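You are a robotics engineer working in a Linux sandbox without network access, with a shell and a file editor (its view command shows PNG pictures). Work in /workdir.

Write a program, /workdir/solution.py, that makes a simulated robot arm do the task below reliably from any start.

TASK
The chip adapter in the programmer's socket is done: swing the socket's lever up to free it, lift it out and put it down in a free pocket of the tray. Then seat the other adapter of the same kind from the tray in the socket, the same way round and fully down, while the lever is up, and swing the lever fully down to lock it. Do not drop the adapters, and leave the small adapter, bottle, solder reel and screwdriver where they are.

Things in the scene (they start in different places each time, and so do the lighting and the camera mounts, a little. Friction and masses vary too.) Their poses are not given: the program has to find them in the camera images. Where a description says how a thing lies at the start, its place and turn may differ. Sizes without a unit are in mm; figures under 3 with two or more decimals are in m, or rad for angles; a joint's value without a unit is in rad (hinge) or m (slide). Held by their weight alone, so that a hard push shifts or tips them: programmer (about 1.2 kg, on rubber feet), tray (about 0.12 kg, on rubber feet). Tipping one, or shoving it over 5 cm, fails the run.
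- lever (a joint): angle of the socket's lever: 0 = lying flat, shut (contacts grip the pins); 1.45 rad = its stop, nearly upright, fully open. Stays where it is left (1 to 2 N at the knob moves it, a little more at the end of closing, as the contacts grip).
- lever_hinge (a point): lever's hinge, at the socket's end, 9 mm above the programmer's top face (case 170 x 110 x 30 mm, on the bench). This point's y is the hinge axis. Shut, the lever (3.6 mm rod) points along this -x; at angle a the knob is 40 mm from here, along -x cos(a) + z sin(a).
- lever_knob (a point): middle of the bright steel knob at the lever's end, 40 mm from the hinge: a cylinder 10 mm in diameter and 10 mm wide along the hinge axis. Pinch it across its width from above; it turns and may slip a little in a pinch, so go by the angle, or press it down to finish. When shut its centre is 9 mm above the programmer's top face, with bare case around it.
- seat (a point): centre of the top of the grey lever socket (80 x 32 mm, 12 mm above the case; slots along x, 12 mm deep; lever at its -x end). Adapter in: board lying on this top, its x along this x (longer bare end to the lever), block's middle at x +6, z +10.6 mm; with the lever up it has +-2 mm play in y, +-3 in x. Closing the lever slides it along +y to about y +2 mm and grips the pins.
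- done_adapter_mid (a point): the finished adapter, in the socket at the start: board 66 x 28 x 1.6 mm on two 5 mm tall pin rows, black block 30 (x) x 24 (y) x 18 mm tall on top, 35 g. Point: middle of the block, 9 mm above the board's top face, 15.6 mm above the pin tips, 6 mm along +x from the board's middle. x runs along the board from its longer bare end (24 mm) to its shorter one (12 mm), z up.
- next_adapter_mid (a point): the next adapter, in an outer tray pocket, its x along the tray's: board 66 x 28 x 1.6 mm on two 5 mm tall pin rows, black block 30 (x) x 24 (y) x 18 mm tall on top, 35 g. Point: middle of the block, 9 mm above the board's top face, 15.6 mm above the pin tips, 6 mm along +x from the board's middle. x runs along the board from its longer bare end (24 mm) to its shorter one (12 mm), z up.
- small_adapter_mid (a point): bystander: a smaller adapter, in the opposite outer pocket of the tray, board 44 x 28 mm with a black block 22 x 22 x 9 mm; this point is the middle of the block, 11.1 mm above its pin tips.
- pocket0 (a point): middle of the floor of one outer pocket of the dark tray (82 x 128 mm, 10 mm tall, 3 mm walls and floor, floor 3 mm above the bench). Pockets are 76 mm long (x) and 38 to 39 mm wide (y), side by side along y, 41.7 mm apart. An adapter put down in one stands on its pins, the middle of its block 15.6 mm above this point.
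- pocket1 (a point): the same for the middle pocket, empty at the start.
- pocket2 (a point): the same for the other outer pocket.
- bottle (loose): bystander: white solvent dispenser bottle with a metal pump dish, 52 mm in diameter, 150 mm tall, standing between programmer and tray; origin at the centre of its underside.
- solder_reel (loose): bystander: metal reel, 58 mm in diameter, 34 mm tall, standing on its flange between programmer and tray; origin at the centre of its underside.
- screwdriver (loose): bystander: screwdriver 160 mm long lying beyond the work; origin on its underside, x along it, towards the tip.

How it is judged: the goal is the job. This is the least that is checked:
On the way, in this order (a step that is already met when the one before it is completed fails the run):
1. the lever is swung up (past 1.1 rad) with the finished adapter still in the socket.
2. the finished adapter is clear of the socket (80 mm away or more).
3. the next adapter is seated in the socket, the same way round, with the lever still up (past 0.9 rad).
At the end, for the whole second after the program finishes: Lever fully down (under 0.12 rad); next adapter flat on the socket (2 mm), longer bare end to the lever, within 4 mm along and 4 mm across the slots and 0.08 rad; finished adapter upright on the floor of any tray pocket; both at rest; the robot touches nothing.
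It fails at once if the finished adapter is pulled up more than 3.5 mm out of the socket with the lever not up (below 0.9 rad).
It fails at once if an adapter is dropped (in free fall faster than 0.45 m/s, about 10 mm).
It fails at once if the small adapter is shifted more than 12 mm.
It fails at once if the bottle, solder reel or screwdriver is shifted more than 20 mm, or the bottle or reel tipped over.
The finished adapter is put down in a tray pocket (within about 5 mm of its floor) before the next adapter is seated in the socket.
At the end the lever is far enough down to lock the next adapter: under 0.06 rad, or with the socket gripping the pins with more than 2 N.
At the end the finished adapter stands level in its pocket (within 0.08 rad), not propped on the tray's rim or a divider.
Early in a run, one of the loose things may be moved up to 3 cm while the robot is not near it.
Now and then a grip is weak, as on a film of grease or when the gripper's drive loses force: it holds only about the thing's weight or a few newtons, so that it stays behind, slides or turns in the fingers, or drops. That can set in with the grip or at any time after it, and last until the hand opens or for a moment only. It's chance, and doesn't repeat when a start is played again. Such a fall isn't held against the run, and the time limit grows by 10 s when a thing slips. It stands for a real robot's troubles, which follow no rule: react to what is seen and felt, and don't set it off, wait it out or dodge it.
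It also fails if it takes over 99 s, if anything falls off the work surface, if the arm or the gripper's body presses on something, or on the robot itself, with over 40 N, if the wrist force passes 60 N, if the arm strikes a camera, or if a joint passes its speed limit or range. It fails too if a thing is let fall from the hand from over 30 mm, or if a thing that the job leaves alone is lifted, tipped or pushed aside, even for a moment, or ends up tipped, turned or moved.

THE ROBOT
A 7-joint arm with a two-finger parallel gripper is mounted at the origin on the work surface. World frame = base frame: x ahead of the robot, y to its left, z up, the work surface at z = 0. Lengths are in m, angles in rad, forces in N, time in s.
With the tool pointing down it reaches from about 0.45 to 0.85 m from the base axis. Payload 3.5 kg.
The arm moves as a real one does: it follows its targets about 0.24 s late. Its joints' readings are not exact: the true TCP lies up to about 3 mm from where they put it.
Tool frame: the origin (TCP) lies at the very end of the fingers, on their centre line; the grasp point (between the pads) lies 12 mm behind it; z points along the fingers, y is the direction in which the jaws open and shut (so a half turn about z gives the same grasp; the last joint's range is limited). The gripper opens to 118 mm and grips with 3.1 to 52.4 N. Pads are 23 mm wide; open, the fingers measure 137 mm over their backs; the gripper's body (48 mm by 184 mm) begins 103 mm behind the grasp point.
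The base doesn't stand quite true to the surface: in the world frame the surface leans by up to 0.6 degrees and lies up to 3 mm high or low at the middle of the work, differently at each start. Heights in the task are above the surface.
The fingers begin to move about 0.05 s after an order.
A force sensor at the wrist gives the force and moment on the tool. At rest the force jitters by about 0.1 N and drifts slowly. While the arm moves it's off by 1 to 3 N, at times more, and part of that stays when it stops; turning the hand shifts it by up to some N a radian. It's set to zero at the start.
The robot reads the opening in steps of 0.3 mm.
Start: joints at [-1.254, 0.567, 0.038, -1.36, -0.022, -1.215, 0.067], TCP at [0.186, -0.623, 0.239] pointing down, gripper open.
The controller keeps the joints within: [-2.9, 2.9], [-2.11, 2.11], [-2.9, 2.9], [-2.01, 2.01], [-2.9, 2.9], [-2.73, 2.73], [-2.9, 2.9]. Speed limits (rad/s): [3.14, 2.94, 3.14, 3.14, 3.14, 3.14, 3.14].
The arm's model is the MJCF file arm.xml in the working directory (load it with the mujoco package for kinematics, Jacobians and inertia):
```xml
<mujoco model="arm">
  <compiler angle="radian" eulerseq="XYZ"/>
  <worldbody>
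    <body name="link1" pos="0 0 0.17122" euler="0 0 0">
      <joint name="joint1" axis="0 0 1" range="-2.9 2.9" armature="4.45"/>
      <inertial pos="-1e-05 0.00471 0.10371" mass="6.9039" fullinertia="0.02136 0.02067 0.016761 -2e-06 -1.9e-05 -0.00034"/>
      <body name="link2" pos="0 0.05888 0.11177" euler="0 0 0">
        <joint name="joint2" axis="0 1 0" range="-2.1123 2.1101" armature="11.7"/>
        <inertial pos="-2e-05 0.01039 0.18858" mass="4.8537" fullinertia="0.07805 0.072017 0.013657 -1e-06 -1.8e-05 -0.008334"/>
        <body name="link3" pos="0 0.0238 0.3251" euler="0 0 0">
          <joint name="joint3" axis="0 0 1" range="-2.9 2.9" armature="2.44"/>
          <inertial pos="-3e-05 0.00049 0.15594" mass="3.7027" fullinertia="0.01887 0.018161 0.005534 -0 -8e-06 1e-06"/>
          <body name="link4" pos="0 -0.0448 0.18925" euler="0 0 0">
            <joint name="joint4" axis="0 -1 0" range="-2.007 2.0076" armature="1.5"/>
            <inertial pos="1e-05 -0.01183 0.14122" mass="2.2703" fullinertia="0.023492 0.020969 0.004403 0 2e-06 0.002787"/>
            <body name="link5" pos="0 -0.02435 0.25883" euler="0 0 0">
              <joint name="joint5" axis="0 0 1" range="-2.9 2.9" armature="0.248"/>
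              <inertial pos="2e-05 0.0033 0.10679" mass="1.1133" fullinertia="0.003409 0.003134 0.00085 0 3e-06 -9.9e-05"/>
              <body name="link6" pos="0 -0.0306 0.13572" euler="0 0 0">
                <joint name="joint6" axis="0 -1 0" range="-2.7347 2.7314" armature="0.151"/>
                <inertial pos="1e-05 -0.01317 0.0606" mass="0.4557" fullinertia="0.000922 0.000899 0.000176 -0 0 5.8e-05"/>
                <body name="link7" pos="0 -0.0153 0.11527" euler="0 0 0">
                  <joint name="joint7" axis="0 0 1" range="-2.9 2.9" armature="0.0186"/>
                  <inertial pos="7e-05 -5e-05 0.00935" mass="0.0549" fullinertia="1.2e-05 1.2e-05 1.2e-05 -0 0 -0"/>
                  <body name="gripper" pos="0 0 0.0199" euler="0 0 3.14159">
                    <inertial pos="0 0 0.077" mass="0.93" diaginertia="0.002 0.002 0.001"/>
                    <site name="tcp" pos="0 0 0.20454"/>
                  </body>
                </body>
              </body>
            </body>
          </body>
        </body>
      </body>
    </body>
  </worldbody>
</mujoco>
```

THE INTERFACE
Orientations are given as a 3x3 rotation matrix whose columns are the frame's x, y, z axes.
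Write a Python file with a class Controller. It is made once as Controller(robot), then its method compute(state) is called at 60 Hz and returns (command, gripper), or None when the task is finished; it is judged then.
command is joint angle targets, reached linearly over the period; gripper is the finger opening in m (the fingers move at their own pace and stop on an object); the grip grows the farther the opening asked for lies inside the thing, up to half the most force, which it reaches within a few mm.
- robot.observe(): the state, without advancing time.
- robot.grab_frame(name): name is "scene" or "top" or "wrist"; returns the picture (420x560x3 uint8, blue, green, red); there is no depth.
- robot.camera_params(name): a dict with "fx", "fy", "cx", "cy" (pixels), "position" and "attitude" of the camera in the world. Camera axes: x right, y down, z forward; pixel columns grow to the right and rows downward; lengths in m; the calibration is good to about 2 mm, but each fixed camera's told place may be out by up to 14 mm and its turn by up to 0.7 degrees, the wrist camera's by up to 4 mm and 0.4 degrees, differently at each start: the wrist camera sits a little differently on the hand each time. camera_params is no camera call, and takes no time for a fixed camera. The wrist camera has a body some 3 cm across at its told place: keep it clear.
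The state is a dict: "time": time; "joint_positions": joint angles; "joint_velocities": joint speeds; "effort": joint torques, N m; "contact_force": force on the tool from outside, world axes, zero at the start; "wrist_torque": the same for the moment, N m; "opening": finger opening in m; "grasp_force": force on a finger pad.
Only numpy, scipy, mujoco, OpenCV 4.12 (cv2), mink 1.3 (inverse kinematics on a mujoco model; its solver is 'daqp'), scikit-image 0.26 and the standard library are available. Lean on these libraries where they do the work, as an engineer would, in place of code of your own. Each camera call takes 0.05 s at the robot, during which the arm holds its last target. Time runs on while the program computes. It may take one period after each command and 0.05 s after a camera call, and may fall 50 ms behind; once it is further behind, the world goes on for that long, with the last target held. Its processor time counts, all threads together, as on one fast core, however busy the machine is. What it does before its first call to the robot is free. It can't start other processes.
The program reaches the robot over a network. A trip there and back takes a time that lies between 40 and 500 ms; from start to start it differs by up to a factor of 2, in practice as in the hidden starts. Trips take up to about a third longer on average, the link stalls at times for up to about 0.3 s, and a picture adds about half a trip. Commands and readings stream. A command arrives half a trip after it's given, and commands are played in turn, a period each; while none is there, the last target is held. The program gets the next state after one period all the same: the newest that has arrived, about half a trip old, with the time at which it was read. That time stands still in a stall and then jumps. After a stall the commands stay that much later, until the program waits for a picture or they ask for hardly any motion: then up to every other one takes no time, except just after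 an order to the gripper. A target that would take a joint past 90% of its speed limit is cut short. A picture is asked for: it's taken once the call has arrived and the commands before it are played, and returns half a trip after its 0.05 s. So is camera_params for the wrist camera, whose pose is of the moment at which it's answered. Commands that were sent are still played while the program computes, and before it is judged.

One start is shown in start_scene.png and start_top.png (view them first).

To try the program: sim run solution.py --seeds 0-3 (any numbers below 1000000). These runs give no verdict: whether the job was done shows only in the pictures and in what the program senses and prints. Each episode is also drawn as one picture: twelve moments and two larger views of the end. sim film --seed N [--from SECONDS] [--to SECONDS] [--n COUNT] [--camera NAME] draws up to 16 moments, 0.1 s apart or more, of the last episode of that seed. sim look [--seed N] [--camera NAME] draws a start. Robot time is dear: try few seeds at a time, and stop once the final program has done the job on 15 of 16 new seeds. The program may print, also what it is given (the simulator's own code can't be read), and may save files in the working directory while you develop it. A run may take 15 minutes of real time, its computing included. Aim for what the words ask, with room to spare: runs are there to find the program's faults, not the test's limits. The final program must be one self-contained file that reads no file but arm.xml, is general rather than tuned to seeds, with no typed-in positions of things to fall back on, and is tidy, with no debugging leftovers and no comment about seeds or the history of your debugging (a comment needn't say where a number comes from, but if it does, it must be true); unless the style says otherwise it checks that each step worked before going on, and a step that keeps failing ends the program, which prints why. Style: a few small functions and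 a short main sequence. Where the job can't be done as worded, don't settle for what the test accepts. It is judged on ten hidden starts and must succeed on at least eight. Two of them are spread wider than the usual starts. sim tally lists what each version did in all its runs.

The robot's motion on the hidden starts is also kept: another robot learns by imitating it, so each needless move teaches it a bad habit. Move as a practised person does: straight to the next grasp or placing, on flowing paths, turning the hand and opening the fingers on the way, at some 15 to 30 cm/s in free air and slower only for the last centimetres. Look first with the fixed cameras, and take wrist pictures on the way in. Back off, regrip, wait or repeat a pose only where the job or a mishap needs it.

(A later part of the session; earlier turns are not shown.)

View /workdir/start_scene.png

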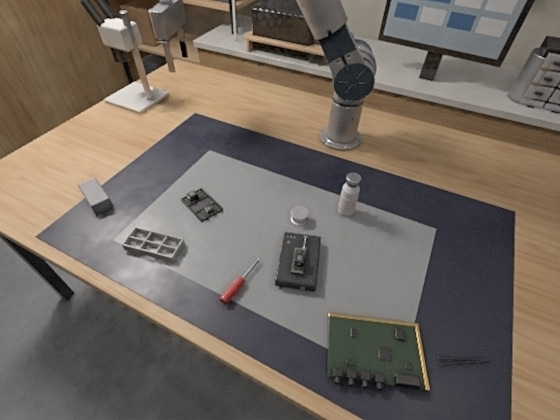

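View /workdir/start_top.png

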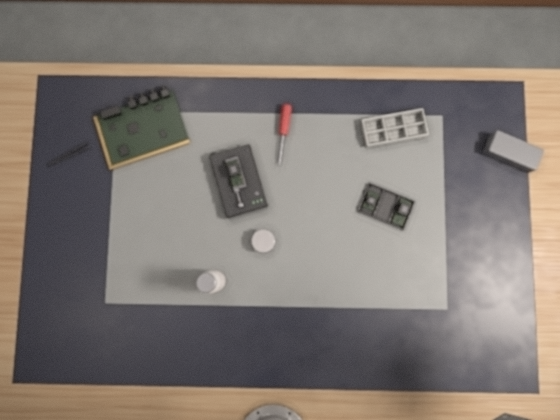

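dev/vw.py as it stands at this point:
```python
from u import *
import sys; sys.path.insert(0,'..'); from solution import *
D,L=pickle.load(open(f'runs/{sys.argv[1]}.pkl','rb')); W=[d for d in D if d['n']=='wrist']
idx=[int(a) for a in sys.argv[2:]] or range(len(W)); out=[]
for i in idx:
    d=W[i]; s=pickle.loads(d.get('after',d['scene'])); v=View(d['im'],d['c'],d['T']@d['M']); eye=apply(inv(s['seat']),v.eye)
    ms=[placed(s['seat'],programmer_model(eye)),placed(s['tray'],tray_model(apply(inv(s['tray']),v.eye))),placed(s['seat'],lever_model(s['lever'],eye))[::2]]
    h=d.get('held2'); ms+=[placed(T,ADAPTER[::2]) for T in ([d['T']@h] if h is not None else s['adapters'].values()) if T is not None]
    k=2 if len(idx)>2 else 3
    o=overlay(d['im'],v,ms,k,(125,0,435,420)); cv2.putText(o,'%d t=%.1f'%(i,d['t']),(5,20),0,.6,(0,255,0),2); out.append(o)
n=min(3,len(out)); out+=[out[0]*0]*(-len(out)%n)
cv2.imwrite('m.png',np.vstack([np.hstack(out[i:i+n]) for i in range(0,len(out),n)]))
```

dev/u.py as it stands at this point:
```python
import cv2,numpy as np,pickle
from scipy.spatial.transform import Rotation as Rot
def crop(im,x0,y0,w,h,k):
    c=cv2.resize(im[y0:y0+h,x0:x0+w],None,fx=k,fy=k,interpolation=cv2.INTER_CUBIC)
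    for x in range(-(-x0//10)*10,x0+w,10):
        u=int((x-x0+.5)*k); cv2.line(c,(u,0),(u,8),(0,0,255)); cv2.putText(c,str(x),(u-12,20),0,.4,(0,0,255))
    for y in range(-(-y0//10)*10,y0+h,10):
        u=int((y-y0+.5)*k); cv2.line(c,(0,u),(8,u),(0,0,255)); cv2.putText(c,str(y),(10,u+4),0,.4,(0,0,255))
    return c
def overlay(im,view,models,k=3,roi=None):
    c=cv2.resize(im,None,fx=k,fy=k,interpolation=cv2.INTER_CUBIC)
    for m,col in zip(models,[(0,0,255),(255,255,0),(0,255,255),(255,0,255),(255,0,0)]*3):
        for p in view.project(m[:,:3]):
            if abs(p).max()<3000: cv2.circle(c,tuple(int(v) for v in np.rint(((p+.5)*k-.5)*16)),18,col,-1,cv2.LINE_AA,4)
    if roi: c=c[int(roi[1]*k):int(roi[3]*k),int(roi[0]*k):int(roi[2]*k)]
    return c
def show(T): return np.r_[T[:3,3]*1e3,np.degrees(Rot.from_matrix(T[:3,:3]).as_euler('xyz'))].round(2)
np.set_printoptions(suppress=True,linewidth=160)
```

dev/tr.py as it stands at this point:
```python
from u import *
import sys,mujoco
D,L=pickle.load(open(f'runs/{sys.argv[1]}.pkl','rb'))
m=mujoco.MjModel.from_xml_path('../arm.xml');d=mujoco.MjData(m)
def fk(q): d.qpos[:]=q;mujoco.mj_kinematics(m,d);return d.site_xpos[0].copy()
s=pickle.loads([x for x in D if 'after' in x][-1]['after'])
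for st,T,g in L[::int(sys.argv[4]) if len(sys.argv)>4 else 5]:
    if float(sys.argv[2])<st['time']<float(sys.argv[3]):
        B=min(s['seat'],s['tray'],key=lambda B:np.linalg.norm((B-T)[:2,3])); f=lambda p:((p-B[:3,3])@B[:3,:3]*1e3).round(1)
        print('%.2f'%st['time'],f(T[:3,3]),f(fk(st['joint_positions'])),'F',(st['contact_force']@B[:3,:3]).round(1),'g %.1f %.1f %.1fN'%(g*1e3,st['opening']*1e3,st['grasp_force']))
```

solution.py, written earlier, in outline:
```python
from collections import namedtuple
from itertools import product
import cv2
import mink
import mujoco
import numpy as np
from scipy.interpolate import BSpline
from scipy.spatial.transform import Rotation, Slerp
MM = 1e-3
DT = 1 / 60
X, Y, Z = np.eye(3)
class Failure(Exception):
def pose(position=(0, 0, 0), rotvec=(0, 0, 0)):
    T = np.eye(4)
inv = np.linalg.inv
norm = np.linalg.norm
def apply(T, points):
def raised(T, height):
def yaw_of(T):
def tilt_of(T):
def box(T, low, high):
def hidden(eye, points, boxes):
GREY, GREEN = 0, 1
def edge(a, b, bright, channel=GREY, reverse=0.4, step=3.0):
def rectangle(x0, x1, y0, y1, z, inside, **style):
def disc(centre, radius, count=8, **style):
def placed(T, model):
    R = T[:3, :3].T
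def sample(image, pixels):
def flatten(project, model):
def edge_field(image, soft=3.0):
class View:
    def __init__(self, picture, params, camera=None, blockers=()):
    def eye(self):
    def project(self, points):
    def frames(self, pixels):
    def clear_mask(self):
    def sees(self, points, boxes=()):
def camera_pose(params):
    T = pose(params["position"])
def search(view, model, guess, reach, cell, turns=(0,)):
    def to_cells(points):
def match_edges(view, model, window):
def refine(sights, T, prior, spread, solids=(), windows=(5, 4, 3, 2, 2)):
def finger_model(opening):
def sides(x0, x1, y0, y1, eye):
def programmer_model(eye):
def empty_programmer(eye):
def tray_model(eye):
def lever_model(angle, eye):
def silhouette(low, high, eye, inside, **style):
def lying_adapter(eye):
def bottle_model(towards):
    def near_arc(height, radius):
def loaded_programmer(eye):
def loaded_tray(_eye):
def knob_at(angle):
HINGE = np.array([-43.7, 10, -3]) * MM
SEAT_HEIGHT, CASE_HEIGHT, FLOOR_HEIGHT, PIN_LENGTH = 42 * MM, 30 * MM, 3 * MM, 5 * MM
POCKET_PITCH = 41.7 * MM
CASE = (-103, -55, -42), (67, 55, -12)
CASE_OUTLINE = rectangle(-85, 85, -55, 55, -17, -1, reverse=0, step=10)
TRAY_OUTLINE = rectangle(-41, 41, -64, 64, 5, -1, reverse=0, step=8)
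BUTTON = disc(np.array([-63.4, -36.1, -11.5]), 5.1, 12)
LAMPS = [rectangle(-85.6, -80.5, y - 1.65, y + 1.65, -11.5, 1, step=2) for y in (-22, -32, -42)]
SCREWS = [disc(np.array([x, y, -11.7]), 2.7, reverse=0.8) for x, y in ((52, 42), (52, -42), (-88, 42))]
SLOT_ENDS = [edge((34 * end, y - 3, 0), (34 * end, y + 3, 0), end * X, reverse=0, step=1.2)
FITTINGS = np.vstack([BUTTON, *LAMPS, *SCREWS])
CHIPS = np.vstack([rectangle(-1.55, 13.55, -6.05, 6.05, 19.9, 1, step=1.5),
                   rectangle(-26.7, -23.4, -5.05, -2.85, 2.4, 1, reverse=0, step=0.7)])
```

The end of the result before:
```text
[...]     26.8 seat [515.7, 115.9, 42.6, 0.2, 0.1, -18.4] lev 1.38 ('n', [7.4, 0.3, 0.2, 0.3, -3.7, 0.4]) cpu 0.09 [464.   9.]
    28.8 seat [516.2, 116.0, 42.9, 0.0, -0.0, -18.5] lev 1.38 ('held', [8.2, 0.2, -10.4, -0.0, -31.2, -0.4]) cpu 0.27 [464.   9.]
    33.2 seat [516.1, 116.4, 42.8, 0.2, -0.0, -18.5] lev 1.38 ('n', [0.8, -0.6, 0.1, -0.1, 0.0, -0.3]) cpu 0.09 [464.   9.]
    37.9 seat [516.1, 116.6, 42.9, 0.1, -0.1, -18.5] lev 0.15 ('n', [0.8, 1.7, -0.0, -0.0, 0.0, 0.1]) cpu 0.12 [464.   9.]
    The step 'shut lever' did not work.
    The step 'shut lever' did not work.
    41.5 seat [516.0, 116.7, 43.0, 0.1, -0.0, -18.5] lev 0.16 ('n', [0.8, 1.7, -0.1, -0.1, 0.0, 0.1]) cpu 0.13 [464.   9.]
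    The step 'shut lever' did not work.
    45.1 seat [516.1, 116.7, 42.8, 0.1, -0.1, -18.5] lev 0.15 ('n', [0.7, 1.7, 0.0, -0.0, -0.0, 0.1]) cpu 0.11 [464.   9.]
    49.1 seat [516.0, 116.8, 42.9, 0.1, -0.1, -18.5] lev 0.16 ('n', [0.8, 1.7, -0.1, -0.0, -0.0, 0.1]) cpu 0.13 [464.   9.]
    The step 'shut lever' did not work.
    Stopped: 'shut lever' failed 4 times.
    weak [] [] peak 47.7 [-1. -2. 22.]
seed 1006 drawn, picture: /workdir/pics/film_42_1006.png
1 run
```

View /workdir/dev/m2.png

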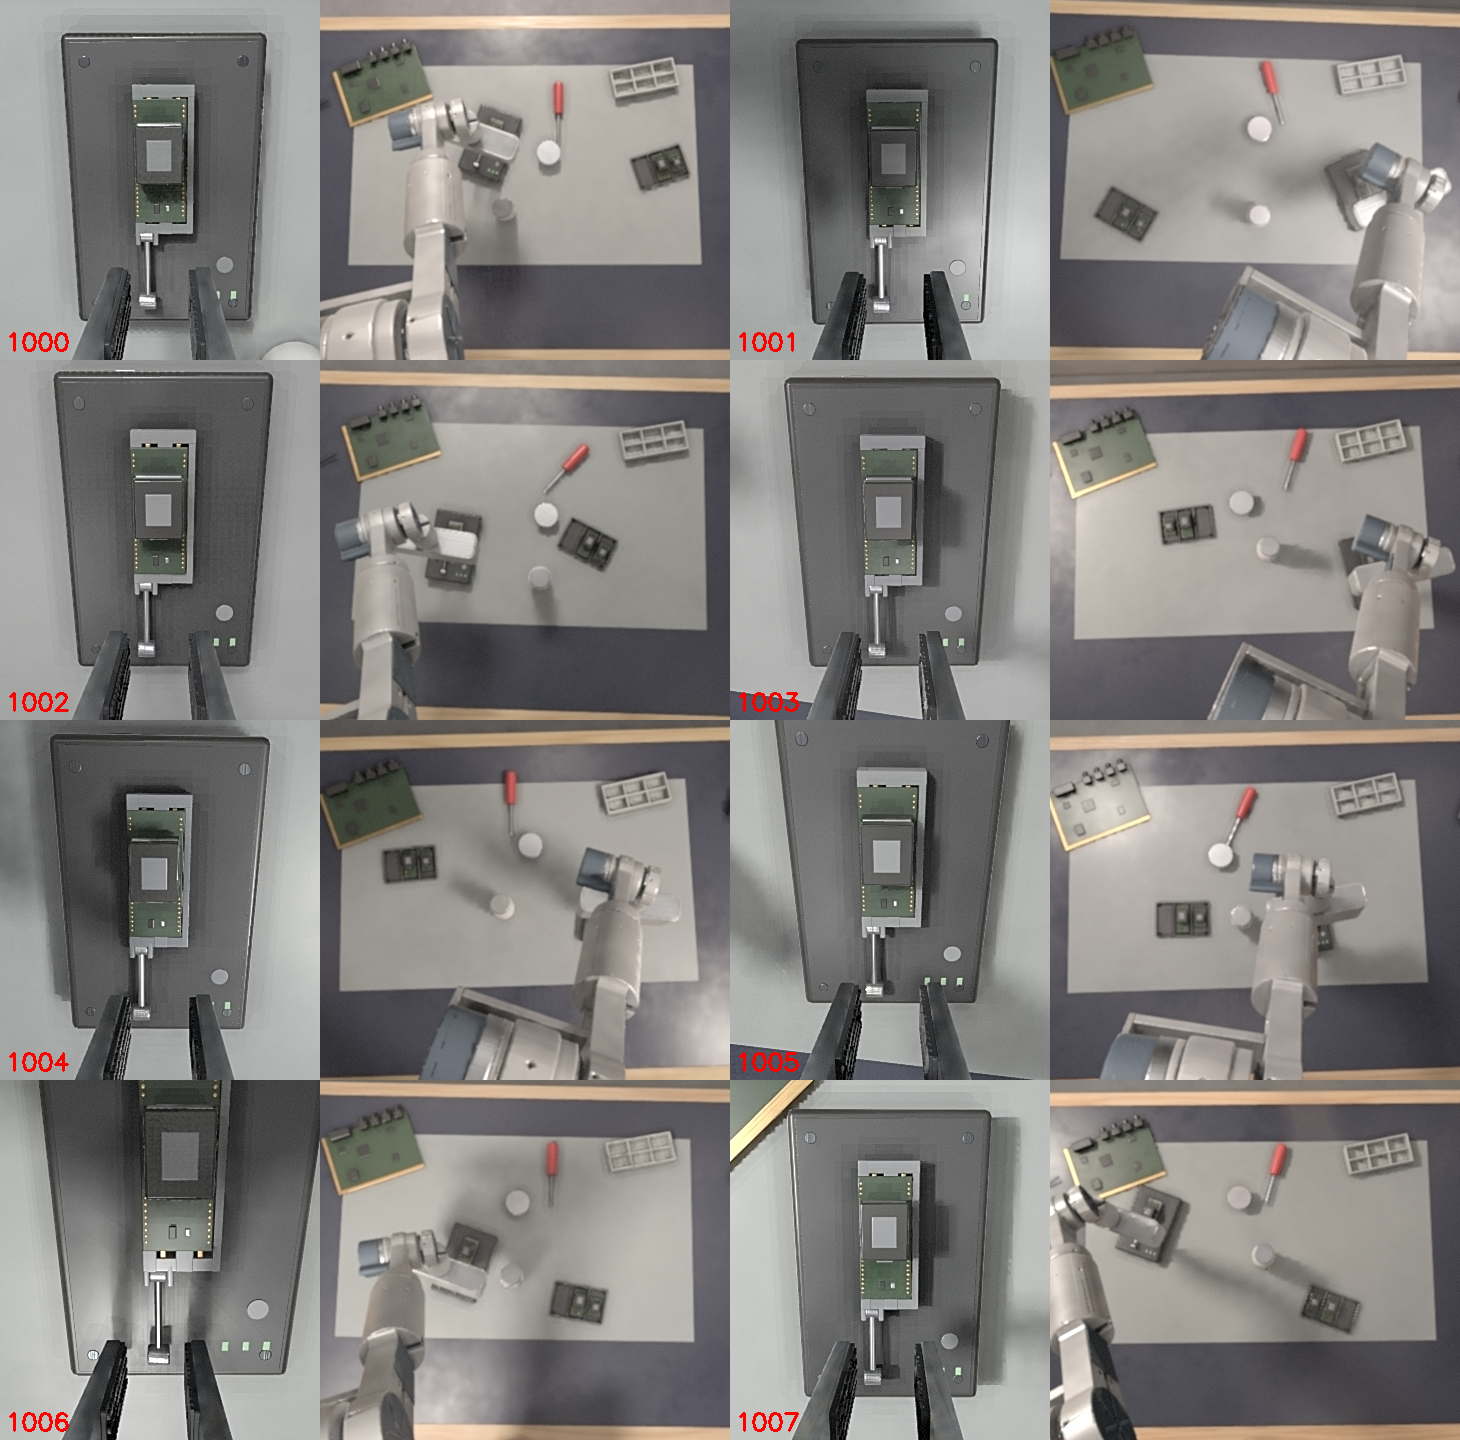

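```bash
cd /workdir/dev; cp runs/412378.pkl runs/412378b.pkl; python vw.py 412378 1 4 7 0 9 10; python - <<'E'
from u import *
import sys; sys.path.insert(0,'..'); from solution import *
D,L=pickle.load(open(f'runs/412378.pkl','rb')); W=[d for d in D if d['n']=='wrist'];o=[]
for i in (0,8,9,10,11):
    d=W[i]; s=pickle.loads(d['after']); v=View(d['im'],d['c'],d['T']@d['M']); p=v.project(apply(s['seat'],knob_at(0))).astype(int)
    m=lever_model(0 if i!=8 else 1.38,apply(inv(s['seat']),v.eye))
    o.append(overlay(d['im'],v,[placed(s['seat'],m)],6,(p[0]-28,p[1]-90,p[0]+28,p[1]+25)))
cv2.imwrite('m2.png',np.hstack(o))
E
python tr.py 412378 35.5 41 9;python tr.py 412378 21 24 12
```

View /workdir/dev/m.png

View /workdir/dev/m2.png

```text
35.52 [-85.4   9.7  -3.6] [-85.    9.3   3.4] F [ 0.5 -4.4  2.9] g 9.2 9.7 15.5N
35.67 [-85.5   9.7  -5. ] [-86.    9.4  -1.1] F [-0.8 -4.9  3. ] g 9.2 9.7 15.8N
35.82 [-85.5   9.7  -6.1] [-86.3   9.4  -4.1] F [-1.2 -4.5  3.4] g 9.2 9.7 15.9N
35.97 [-85.5   9.7  -7.1] [-86.3   9.4  -5.4] F [-1.4 -4.7  4.9] g 9.2 9.7 16.0N
36.12 [-85.5   9.7  -8.2] [-86.4   9.4  -6.3] F [-1.8 -4.5  6.2] g 9.2 9.7 16.2N
36.27 [-85.5   9.7  -9.1] [-86.4   9.4  -7.3] F [-1.6 -4.7  7.5] g 9.2 9.7 16.4N
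36.42 [-86.4   9.4  -7.4] [-86.3   9.4  -8.1] F [-1.5 -5.1 11.3] g 26.0 9.7 16.8N
36.57 [-86.3   9.4  -6.9] [-85.6  11.1  -8.8] F [0.3 0.3 0.1] g 26.0 24.2 0.0N
36.72 [-86.3   9.4   0.9] [-85.6  11.2  -8.8] F [0.3 0.1 0. ] g 26.0 25.9 0.0N
36.87 [-86.3   9.4  18.5] [-88.   10.1  -5.1] F [-0.2  0.2 -0.6] g 26.0 25.9 0.0N
37.02 [-85.2   9.2  44.9] [-87.5  10.1   5.5] F [ 0.9  0.2 -0.7] g 26.0 25.9 0.0N
37.17 [-77.2   7.2  55.1] [-87.5   9.9  27.4] F [0.3 0.6 0.5] g 26.0 25.9 0.0N
37.32 [-59.5   2.9  55.1] [-83.4   9.7  49.2] F [-0.3  0.   1.5] g 26.0 25.9 0.0N
37.47 [-50.6   0.7  55.1] [-72.5   7.5  54.8] F [-0.  -0.   0.3] g 26.0 25.9 0.0N
37.62 [-50.3   0.6  55.1] [-56.3   3.   54.8] F [ 0.6  0.4 -0.6] g 26.0 25.9 0.0N
38.07 [-51.2   0.9  54.8] [-50.6   1.   54.9] F [ 0.1  0.4 -0. ] g 26.0 25.9 0.0N
38.22 [-63.1   4.2  51.4] [-50.6   1.   54.9] F [ 0.1  0.2 -0.1] g 26.0 25.9 0.0N
38.42 [-81.    9.2  42.4] [-58.9   2.6  52.4] F [ 1.7  0.7 -0.7] g 26.0 25.9 0.0N
38.57 [-83.6   9.9  29.4] [-72.5   6.7  47.5] F [0.9 0.2 0.4] g 26.0 25.9 0.0N
38.72 [-83.6   9.8  10.1] [-82.7  10.2  39.3] F [-0.4  0.5 -0.2] g 26.0 25.9 0.0N
38.87 [-83.6   9.8   1.6] [-82.9  10.3  23.1] F [0.7 0.2 0.3] g 26.0 25.9 0.0N
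39.02 [-83.6   9.8   0.1] [-84.1   9.5   6.9] F [ 0.9  0.  -0.4] g 26.0 25.9 0.0N
39.17 [-83.6   9.8   0.1] [-83.9   9.6   0.8] F [ 0.3  0.5 -0.1] g 9.2 25.9 0.0N
39.32 [-83.6   9.8   0.1] [-83.6   9.9   0.3] F [0.5 0.4 0.1] g 9.2 16.8 0.0N
39.47 [-83.6   9.8   0.1] [-83.7   9.8   0.3] F [ 0.6 -0.2  2.3] g 9.2 9.7 2.1N
39.62 [-83.6   9.8   0.1] [-83.7   9.8   0.3] F [ 0.7 -1.1  2.4] g 8.6 9.4 2.5N
39.76 [-83.6   9.8   0.1] [-83.7   9.8   0.3] F [ 0.7 -2.6  2.7] g 8.6 8.8 3.2N
39.92 [-83.6   9.8   0.1] [-83.7   9.8   0.3] F [ 0.6 -2.9  2.9] g 8.6 8.6 3.7N
40.07 [-83.7   9.8   0.3] [-83.7   9.8   0.3] F [ 0.6 -2.9  2.7] g 26.0 8.6 3.7N
40.22 [-83.7   9.8   0.3] [-83.6  10.    0.2] F [ 0.4  0.3 -0.2] g 26.0 21.9 0.0N
40.37 [-83.7   9.8   6.6] [-83.6  10.    0.1] F [ 0.3  0.5 -0.2] g 26.0 25.9 0.0N
40.52 [-83.6   9.8  21.2] [-83.9   9.9   0.9] F [ 0.1  0.4 -0.7] g 26.0 25.9 0.0N
40.67 [-82.7   9.6  45.7] [-84.5   9.8   9.6] F [ 0.1  0.2 -0.2] g 26.0 25.9 0.0N
40.81 [-74.9   7.5  55.1] [-84.3   9.4  27.7] F [-0.2  1.6 -0.1] g 26.0 25.9 0.0N
40.97 [-57.7   2.8  55.1] [-79.6   8.1  49.7] F [-0.4  0.3  1.1] g 26.0 25.9 0.0N
21.05 [11.9 -0.3 33.4] [ 5.1 -0.6 42.9] F [-0.2  0.  -0.2] g 20.0 23.9 26.2N
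21.25 [11.9 -0.3 31.1] [11.2  1.8 37.2] F [ 0.   0.4 -0.4] g 20.0 23.9 26.2N
21.45 [11.9 -0.3 25.4] [10.9  1.2 31.3] F [ 0.   0.5 -0.6] g 20.0 23.9 26.2N
21.65 [11.9 -0.3 21.4] [11.8  1.  28.2] F [ 0.5  0.5 -0.2] g 20.0 23.9 26.2N
21.85 [11.9 -0.3 18.1] [11.3  0.4 22.3] F [ 0.4  0.4 -0.8] g 20.0 23.9 26.2N
22.05 [11.9 -0.3 17.1] [11.5  0.3 18.7] F [ 0.3  0.3 -0.5] g 20.0 23.9 26.2N
22.25 [11.8 -0.3 16.1] [11.6  0.3 17.4] F [0.3 0.3 0. ] g 20.0 23.9 26.2N
22.45 [11.8 -0.3 15.1] [11.9 -0.3 16.4] F [ 0.3  0.4 -0.4] g 20.0 23.9 26.2N
22.65 [11.8 -0.3 14.1] [12.  -0.6 15.4] F [ 0.4  0.1 -0.3] g 20.0 23.9 26.2N
22.85 [11.8 -0.3 13.1] [12.  -0.6 14.4] F [ 0.3  0.5 -0.2] g 20.0 23.9 26.2N
23.05 [11.8 -0.3 12.1] [12.1 -0.7 13.4] F [ 0.5  0.5 -0.1] g 20.0 23.9 26.2N
23.25 [11.8 -0.3 11.1] [11.9 -0.4 12.4] F [ 0.2  0.4 -0.3] g 20.0 23.9 26.2N
23.45 [11.8 -0.4 11.4] [11.8 -0.4 11.4] F [0.3 0.2 2.8] g 31.5 23.9 26.2N
23.65 [11.8 -0.4 11.4] [12.2 -0.1 10.8] F [0.7 0.2 0.2] g 31.5 28.5 0.0N
23.85 [11.9 -0.4 21.1] [12.2 -0.1 10.7] F [0.3 0.3 0.1] g 31.5 31.3 0.0N
```

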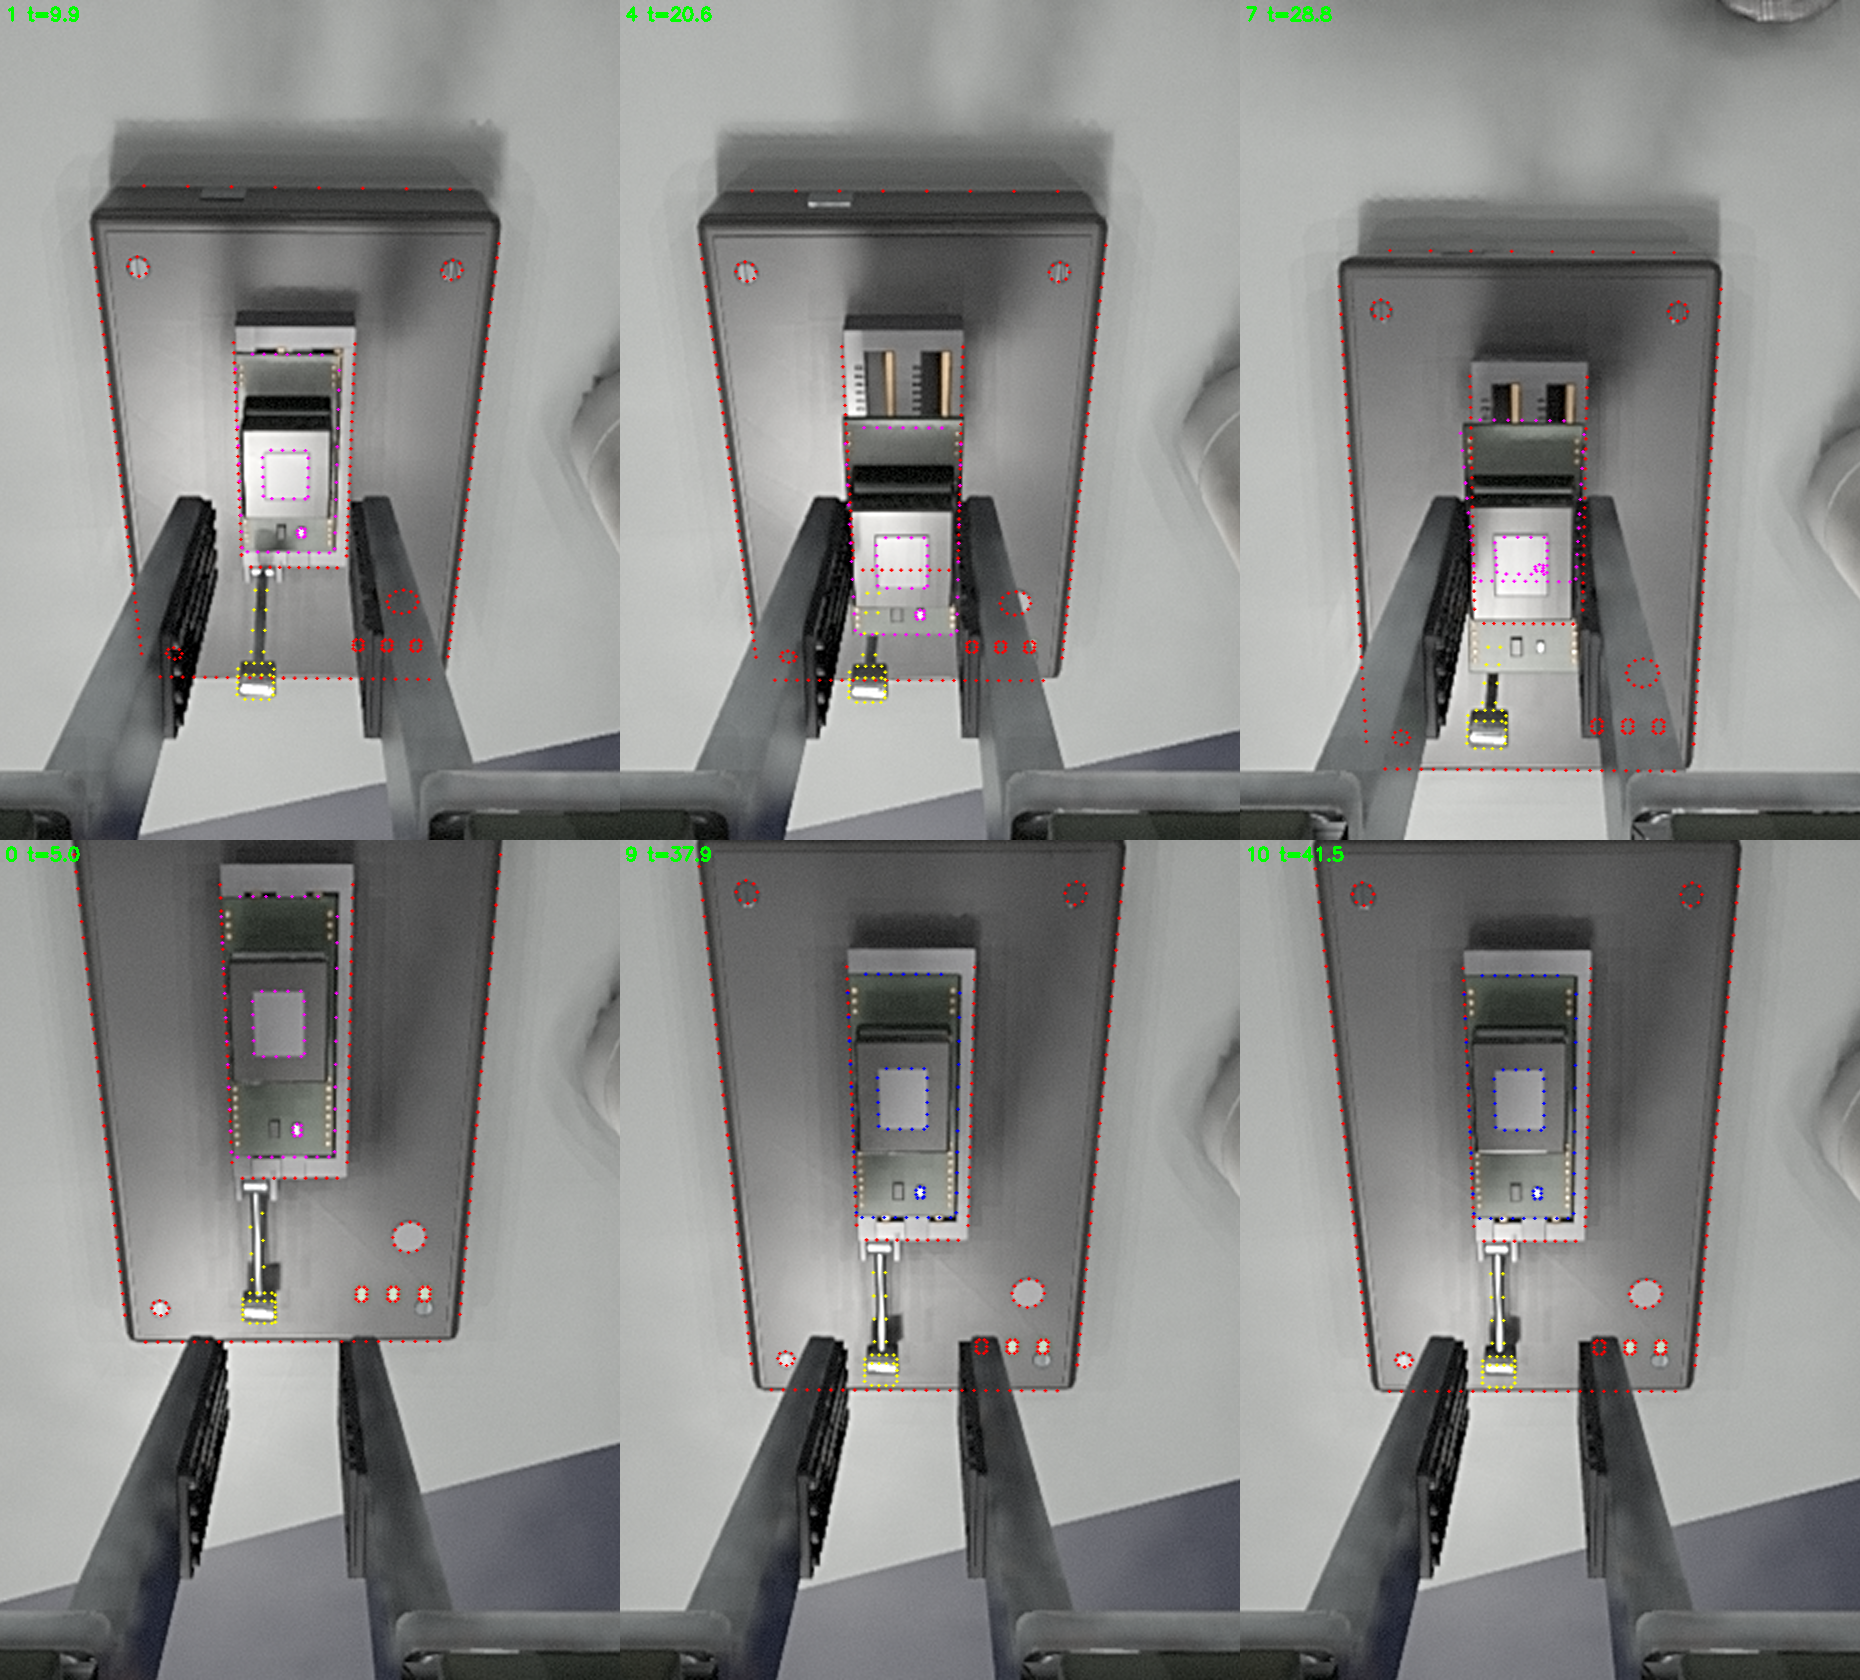

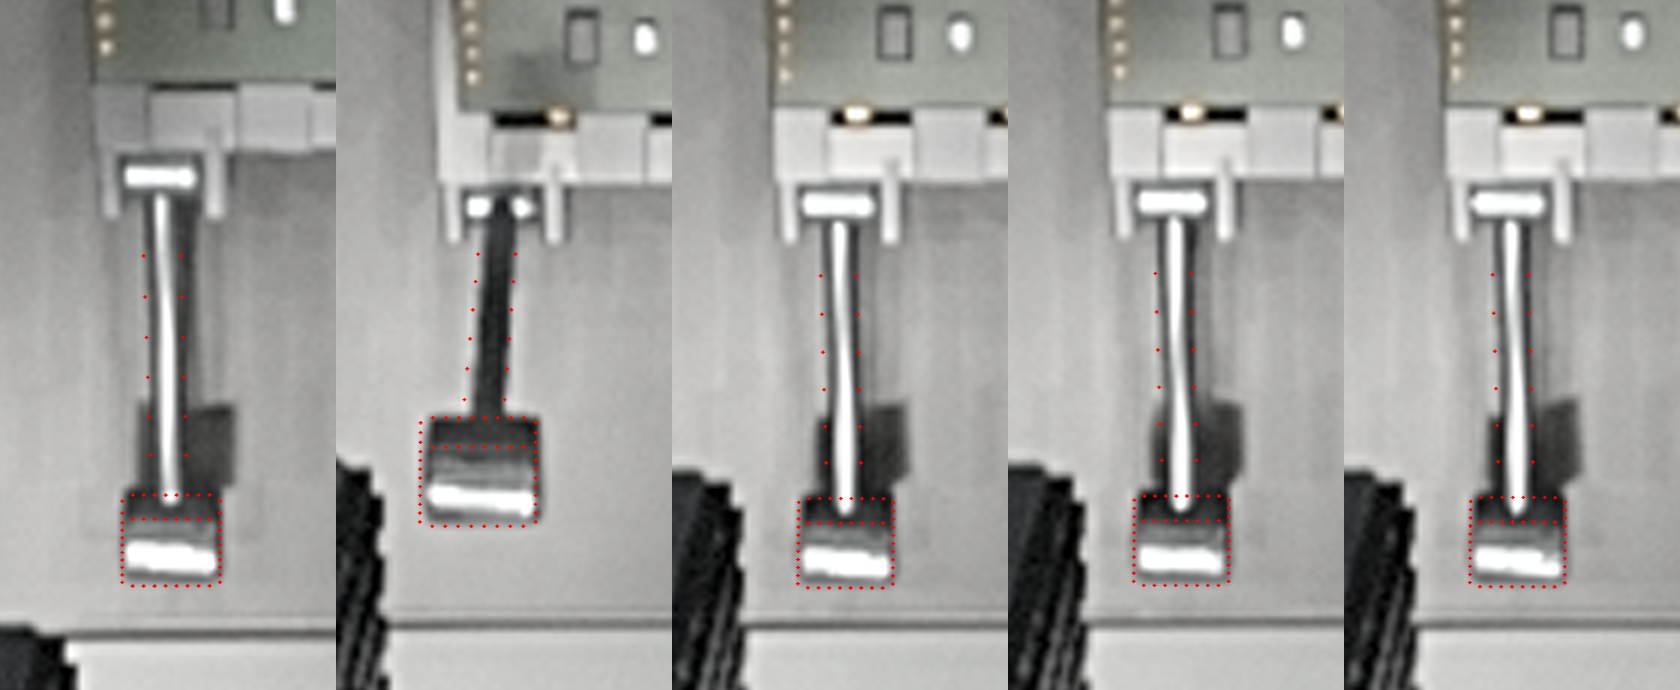

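```bash
cd /workdir; for s in 1005 1007; do sim film --seed $s --from 16 --to 22 --n 12 --camera wrist > /tmp/o; cp $(grep -o '/workdir/pics/.*png' /tmp/o) dev/f$s.png; done; cd dev; python tr.py 447504 21.3 23 6; python - <<'E'
from u import *
import sys,glob; sys.path.insert(0,'..'); from solution import *
cv2.imwrite('m2.png',np.vstack([cv2.imread('f1005.png'),cv2.imread('f1007.png')]))
out=[]
for tag,i in(('426731',0),('413437',2),('431344',2),('412378',0),('412378',1),('412378',4),('412378',7),('425217',1),('419041',4),('416254',2)):
  D,L=pickle.load(open(f'runs/{tag}.pkl','rb')); d=[d for d in D if d['n']=='wrist'][i]; s=pickle.loads(d['after']); T=s['seat']@pose(2*MM*Y) if d['held'] is None else d['T']@d['held']; v=View(d['im'],d['c'],d['T']@d['M'])
  x,y=np.meshgrid(np.arange(24,-12,-.1),np.arange(18,-18,-.1),indexing='ij')
  r=cv2.remap(d['im'],v.project(apply(T,np.dstack([x*MM,y*MM,0*x+.0196]))).astype('f'),None,cv2.INTER_CUBIC); r[[30,330],::6]=r[::6,[60,300]]=(0,0,255); out.append(r)
cv2.imwrite('m.png',np.vstack([np.hstack(out[:5]),np.hstack(out[5:])]))
E
```

View /workdir/dev/m.png

View /workdir/dev/m2.png

```text
21.31 [ 5.3 -2.8  6.6] [ 5.7 -3.   8.1] F [-0.3 -0.6  1.7] g 20.0 23.9 18.9N
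21.41 [ 5.3 -2.8  6.1] [ 5.7 -3.   7.5] F [ 0.4 -0.5  1.7] g 20.0 23.9 18.9N
21.50 [ 5.4 -2.8  5.6] [ 5.4 -3.   6.9] F [ 0.6 -1.3  1.4] g 20.0 23.9 18.9N
21.60 [ 5.4 -2.8  5.1] [ 5.3 -2.9  6.4] F [ 0.1 -1.4  1.8] g 20.0 23.9 18.9N
21.71 [ 5.4 -2.8  4.6] [ 5.2 -2.9  5.8] F [ 0.  -1.6  1.7] g 20.0 23.9 18.9N
21.81 [ 5.2 -3.   5.7] [ 5.2 -3.   5.6] F [-0.7 -1.1  9.8] g 31.5 23.9 20.0N
21.91 [ 5.2 -3.   5.7] [ 5.3 -3.1  5.5] F [-0.8 -4.9 12.5] g 31.5 24.8 6.1N
22.20 [ 5.2 -2.9  6.6] [ 5.7 -3.6  5.5] F [-0.4 -6.4 12.2] g 31.5 31.3 6.1N
22.31 [ 5.2 -2.9 12. ] [ 5.7 -3.6  5.5] F [-0.4 -6.6 12.3] g 31.5 31.3 6.1N
22.41 [ 5.2 -2.9 19.8] [ 5.7 -3.6  5.6] F [-0.3 -5.6  8.5] g 31.5 31.3 4.3N
22.51 [ 5.2 -3.  33.6] [ 4.3 -3.2  7.8] F [ 0.3 -0.4 -0.4] g 31.5 31.3 0.0N
22.61 [ 5.5 -7.1 43.2] [ 3.8 -3.1 13.5] F [-0.4 -0.3 -0.9] g 31.5 31.6 0.0N
22.71 [  6.2 -16.6  45.3] [ 3.9 -3.2 24.2] F [-0.  -0.5 -0.7] g 31.5 31.6 0.0N
22.80 [  7.3 -31.5  45.3] [ 5.2 -4.8 36.5] F [ 0.2 -0.3  0.5] g 31.5 31.6 0.0N
22.90 [  8.  -41.7  45.4] [  6.6 -10.   43.9] F [0.1 0.3 0.8] g 31.5 31.6 0.0N
```

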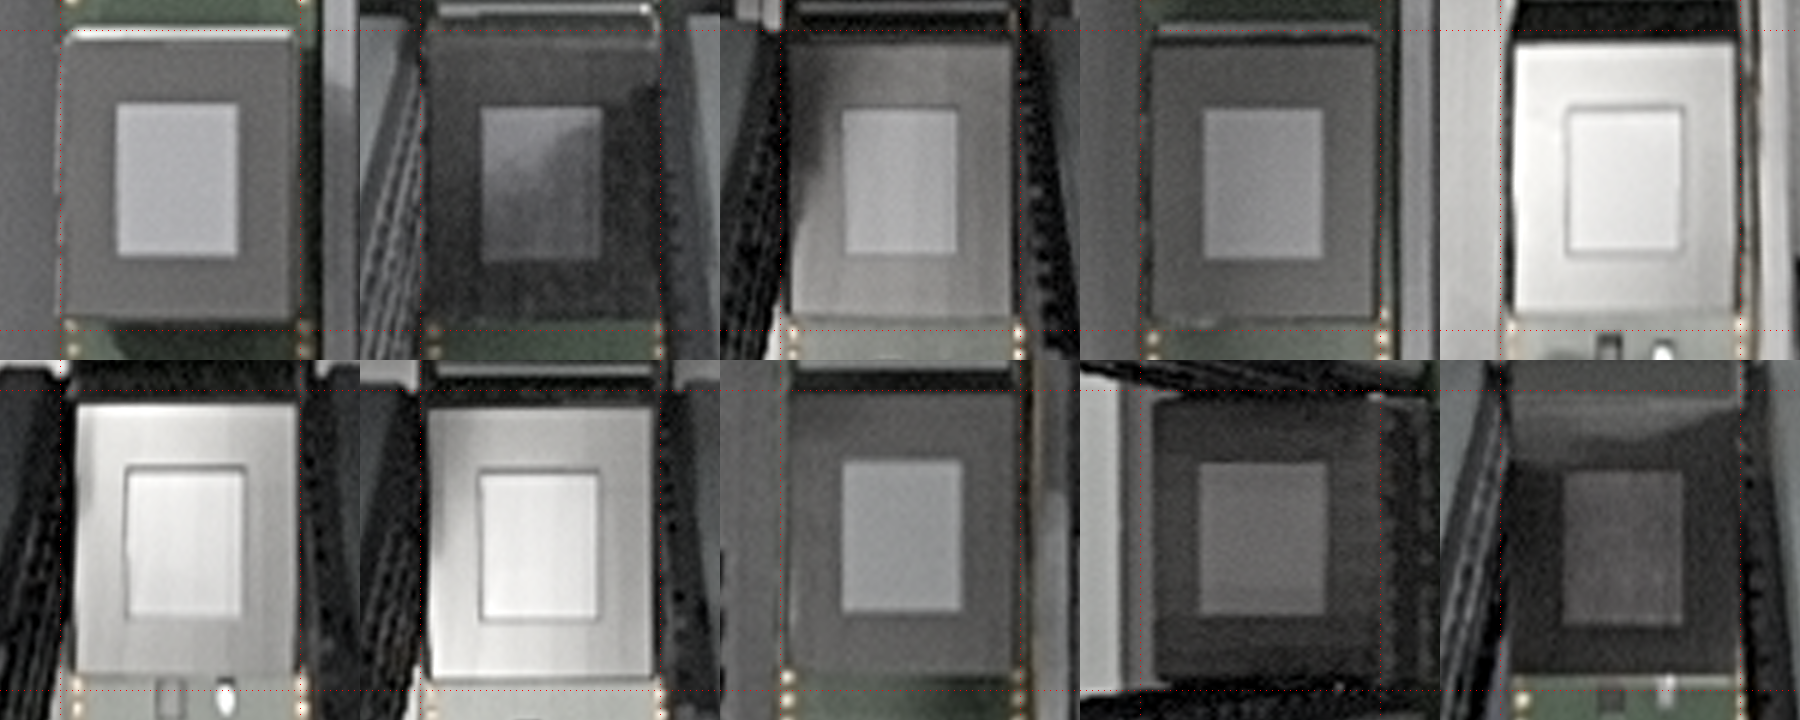

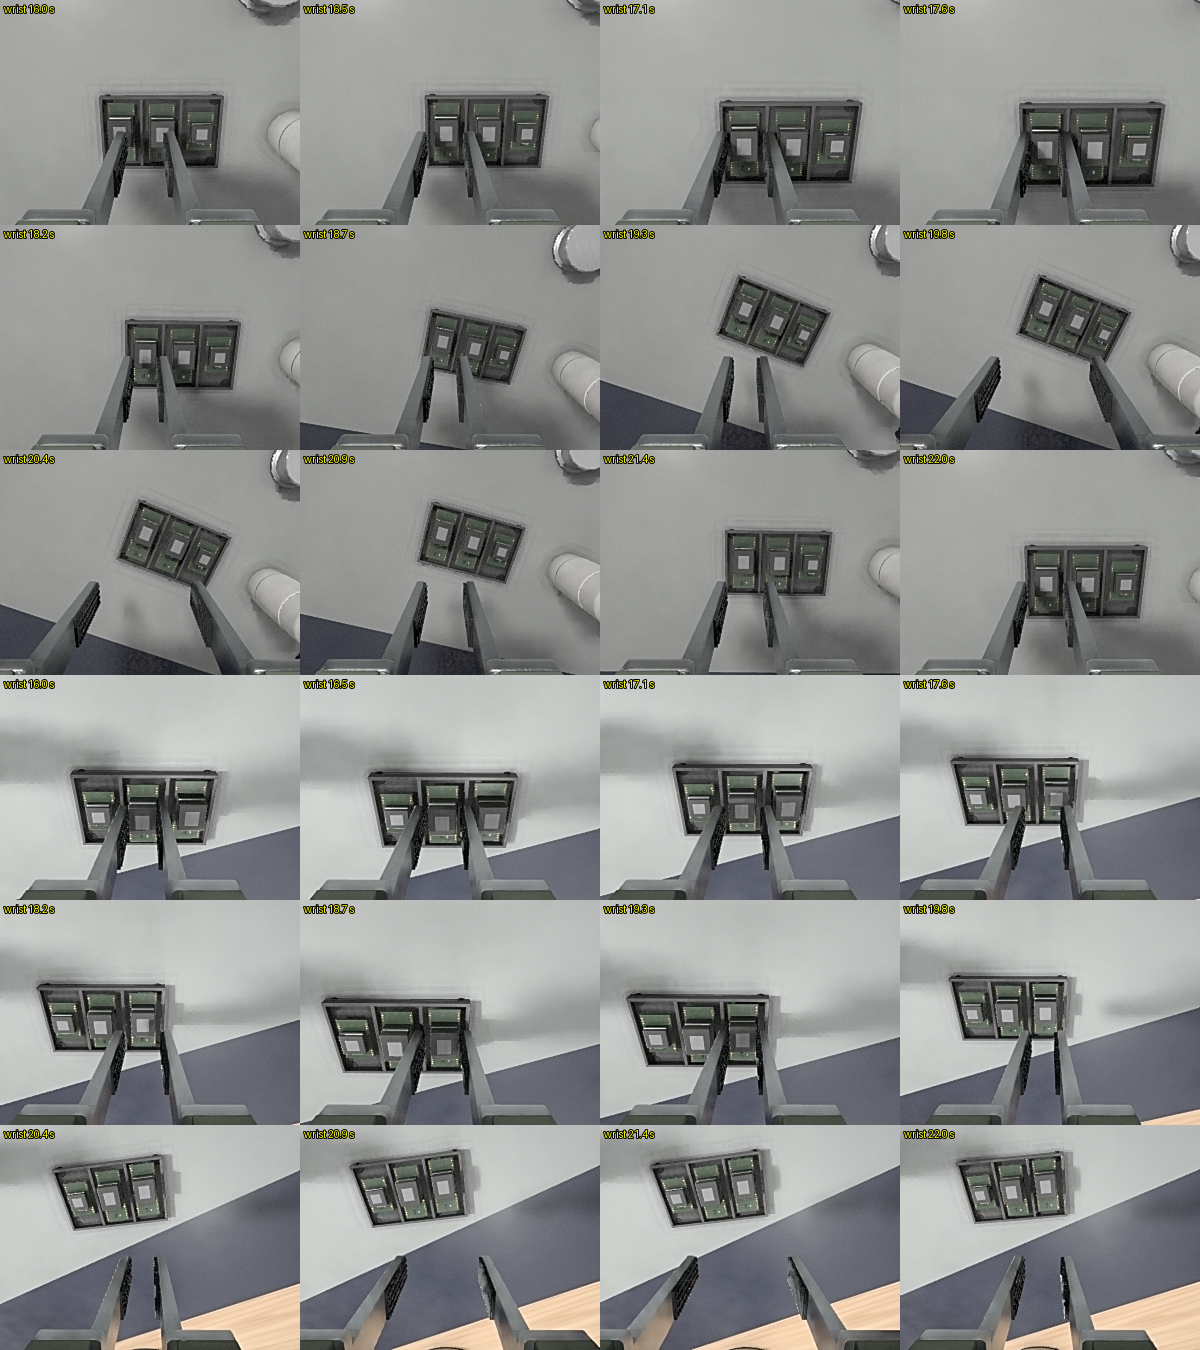

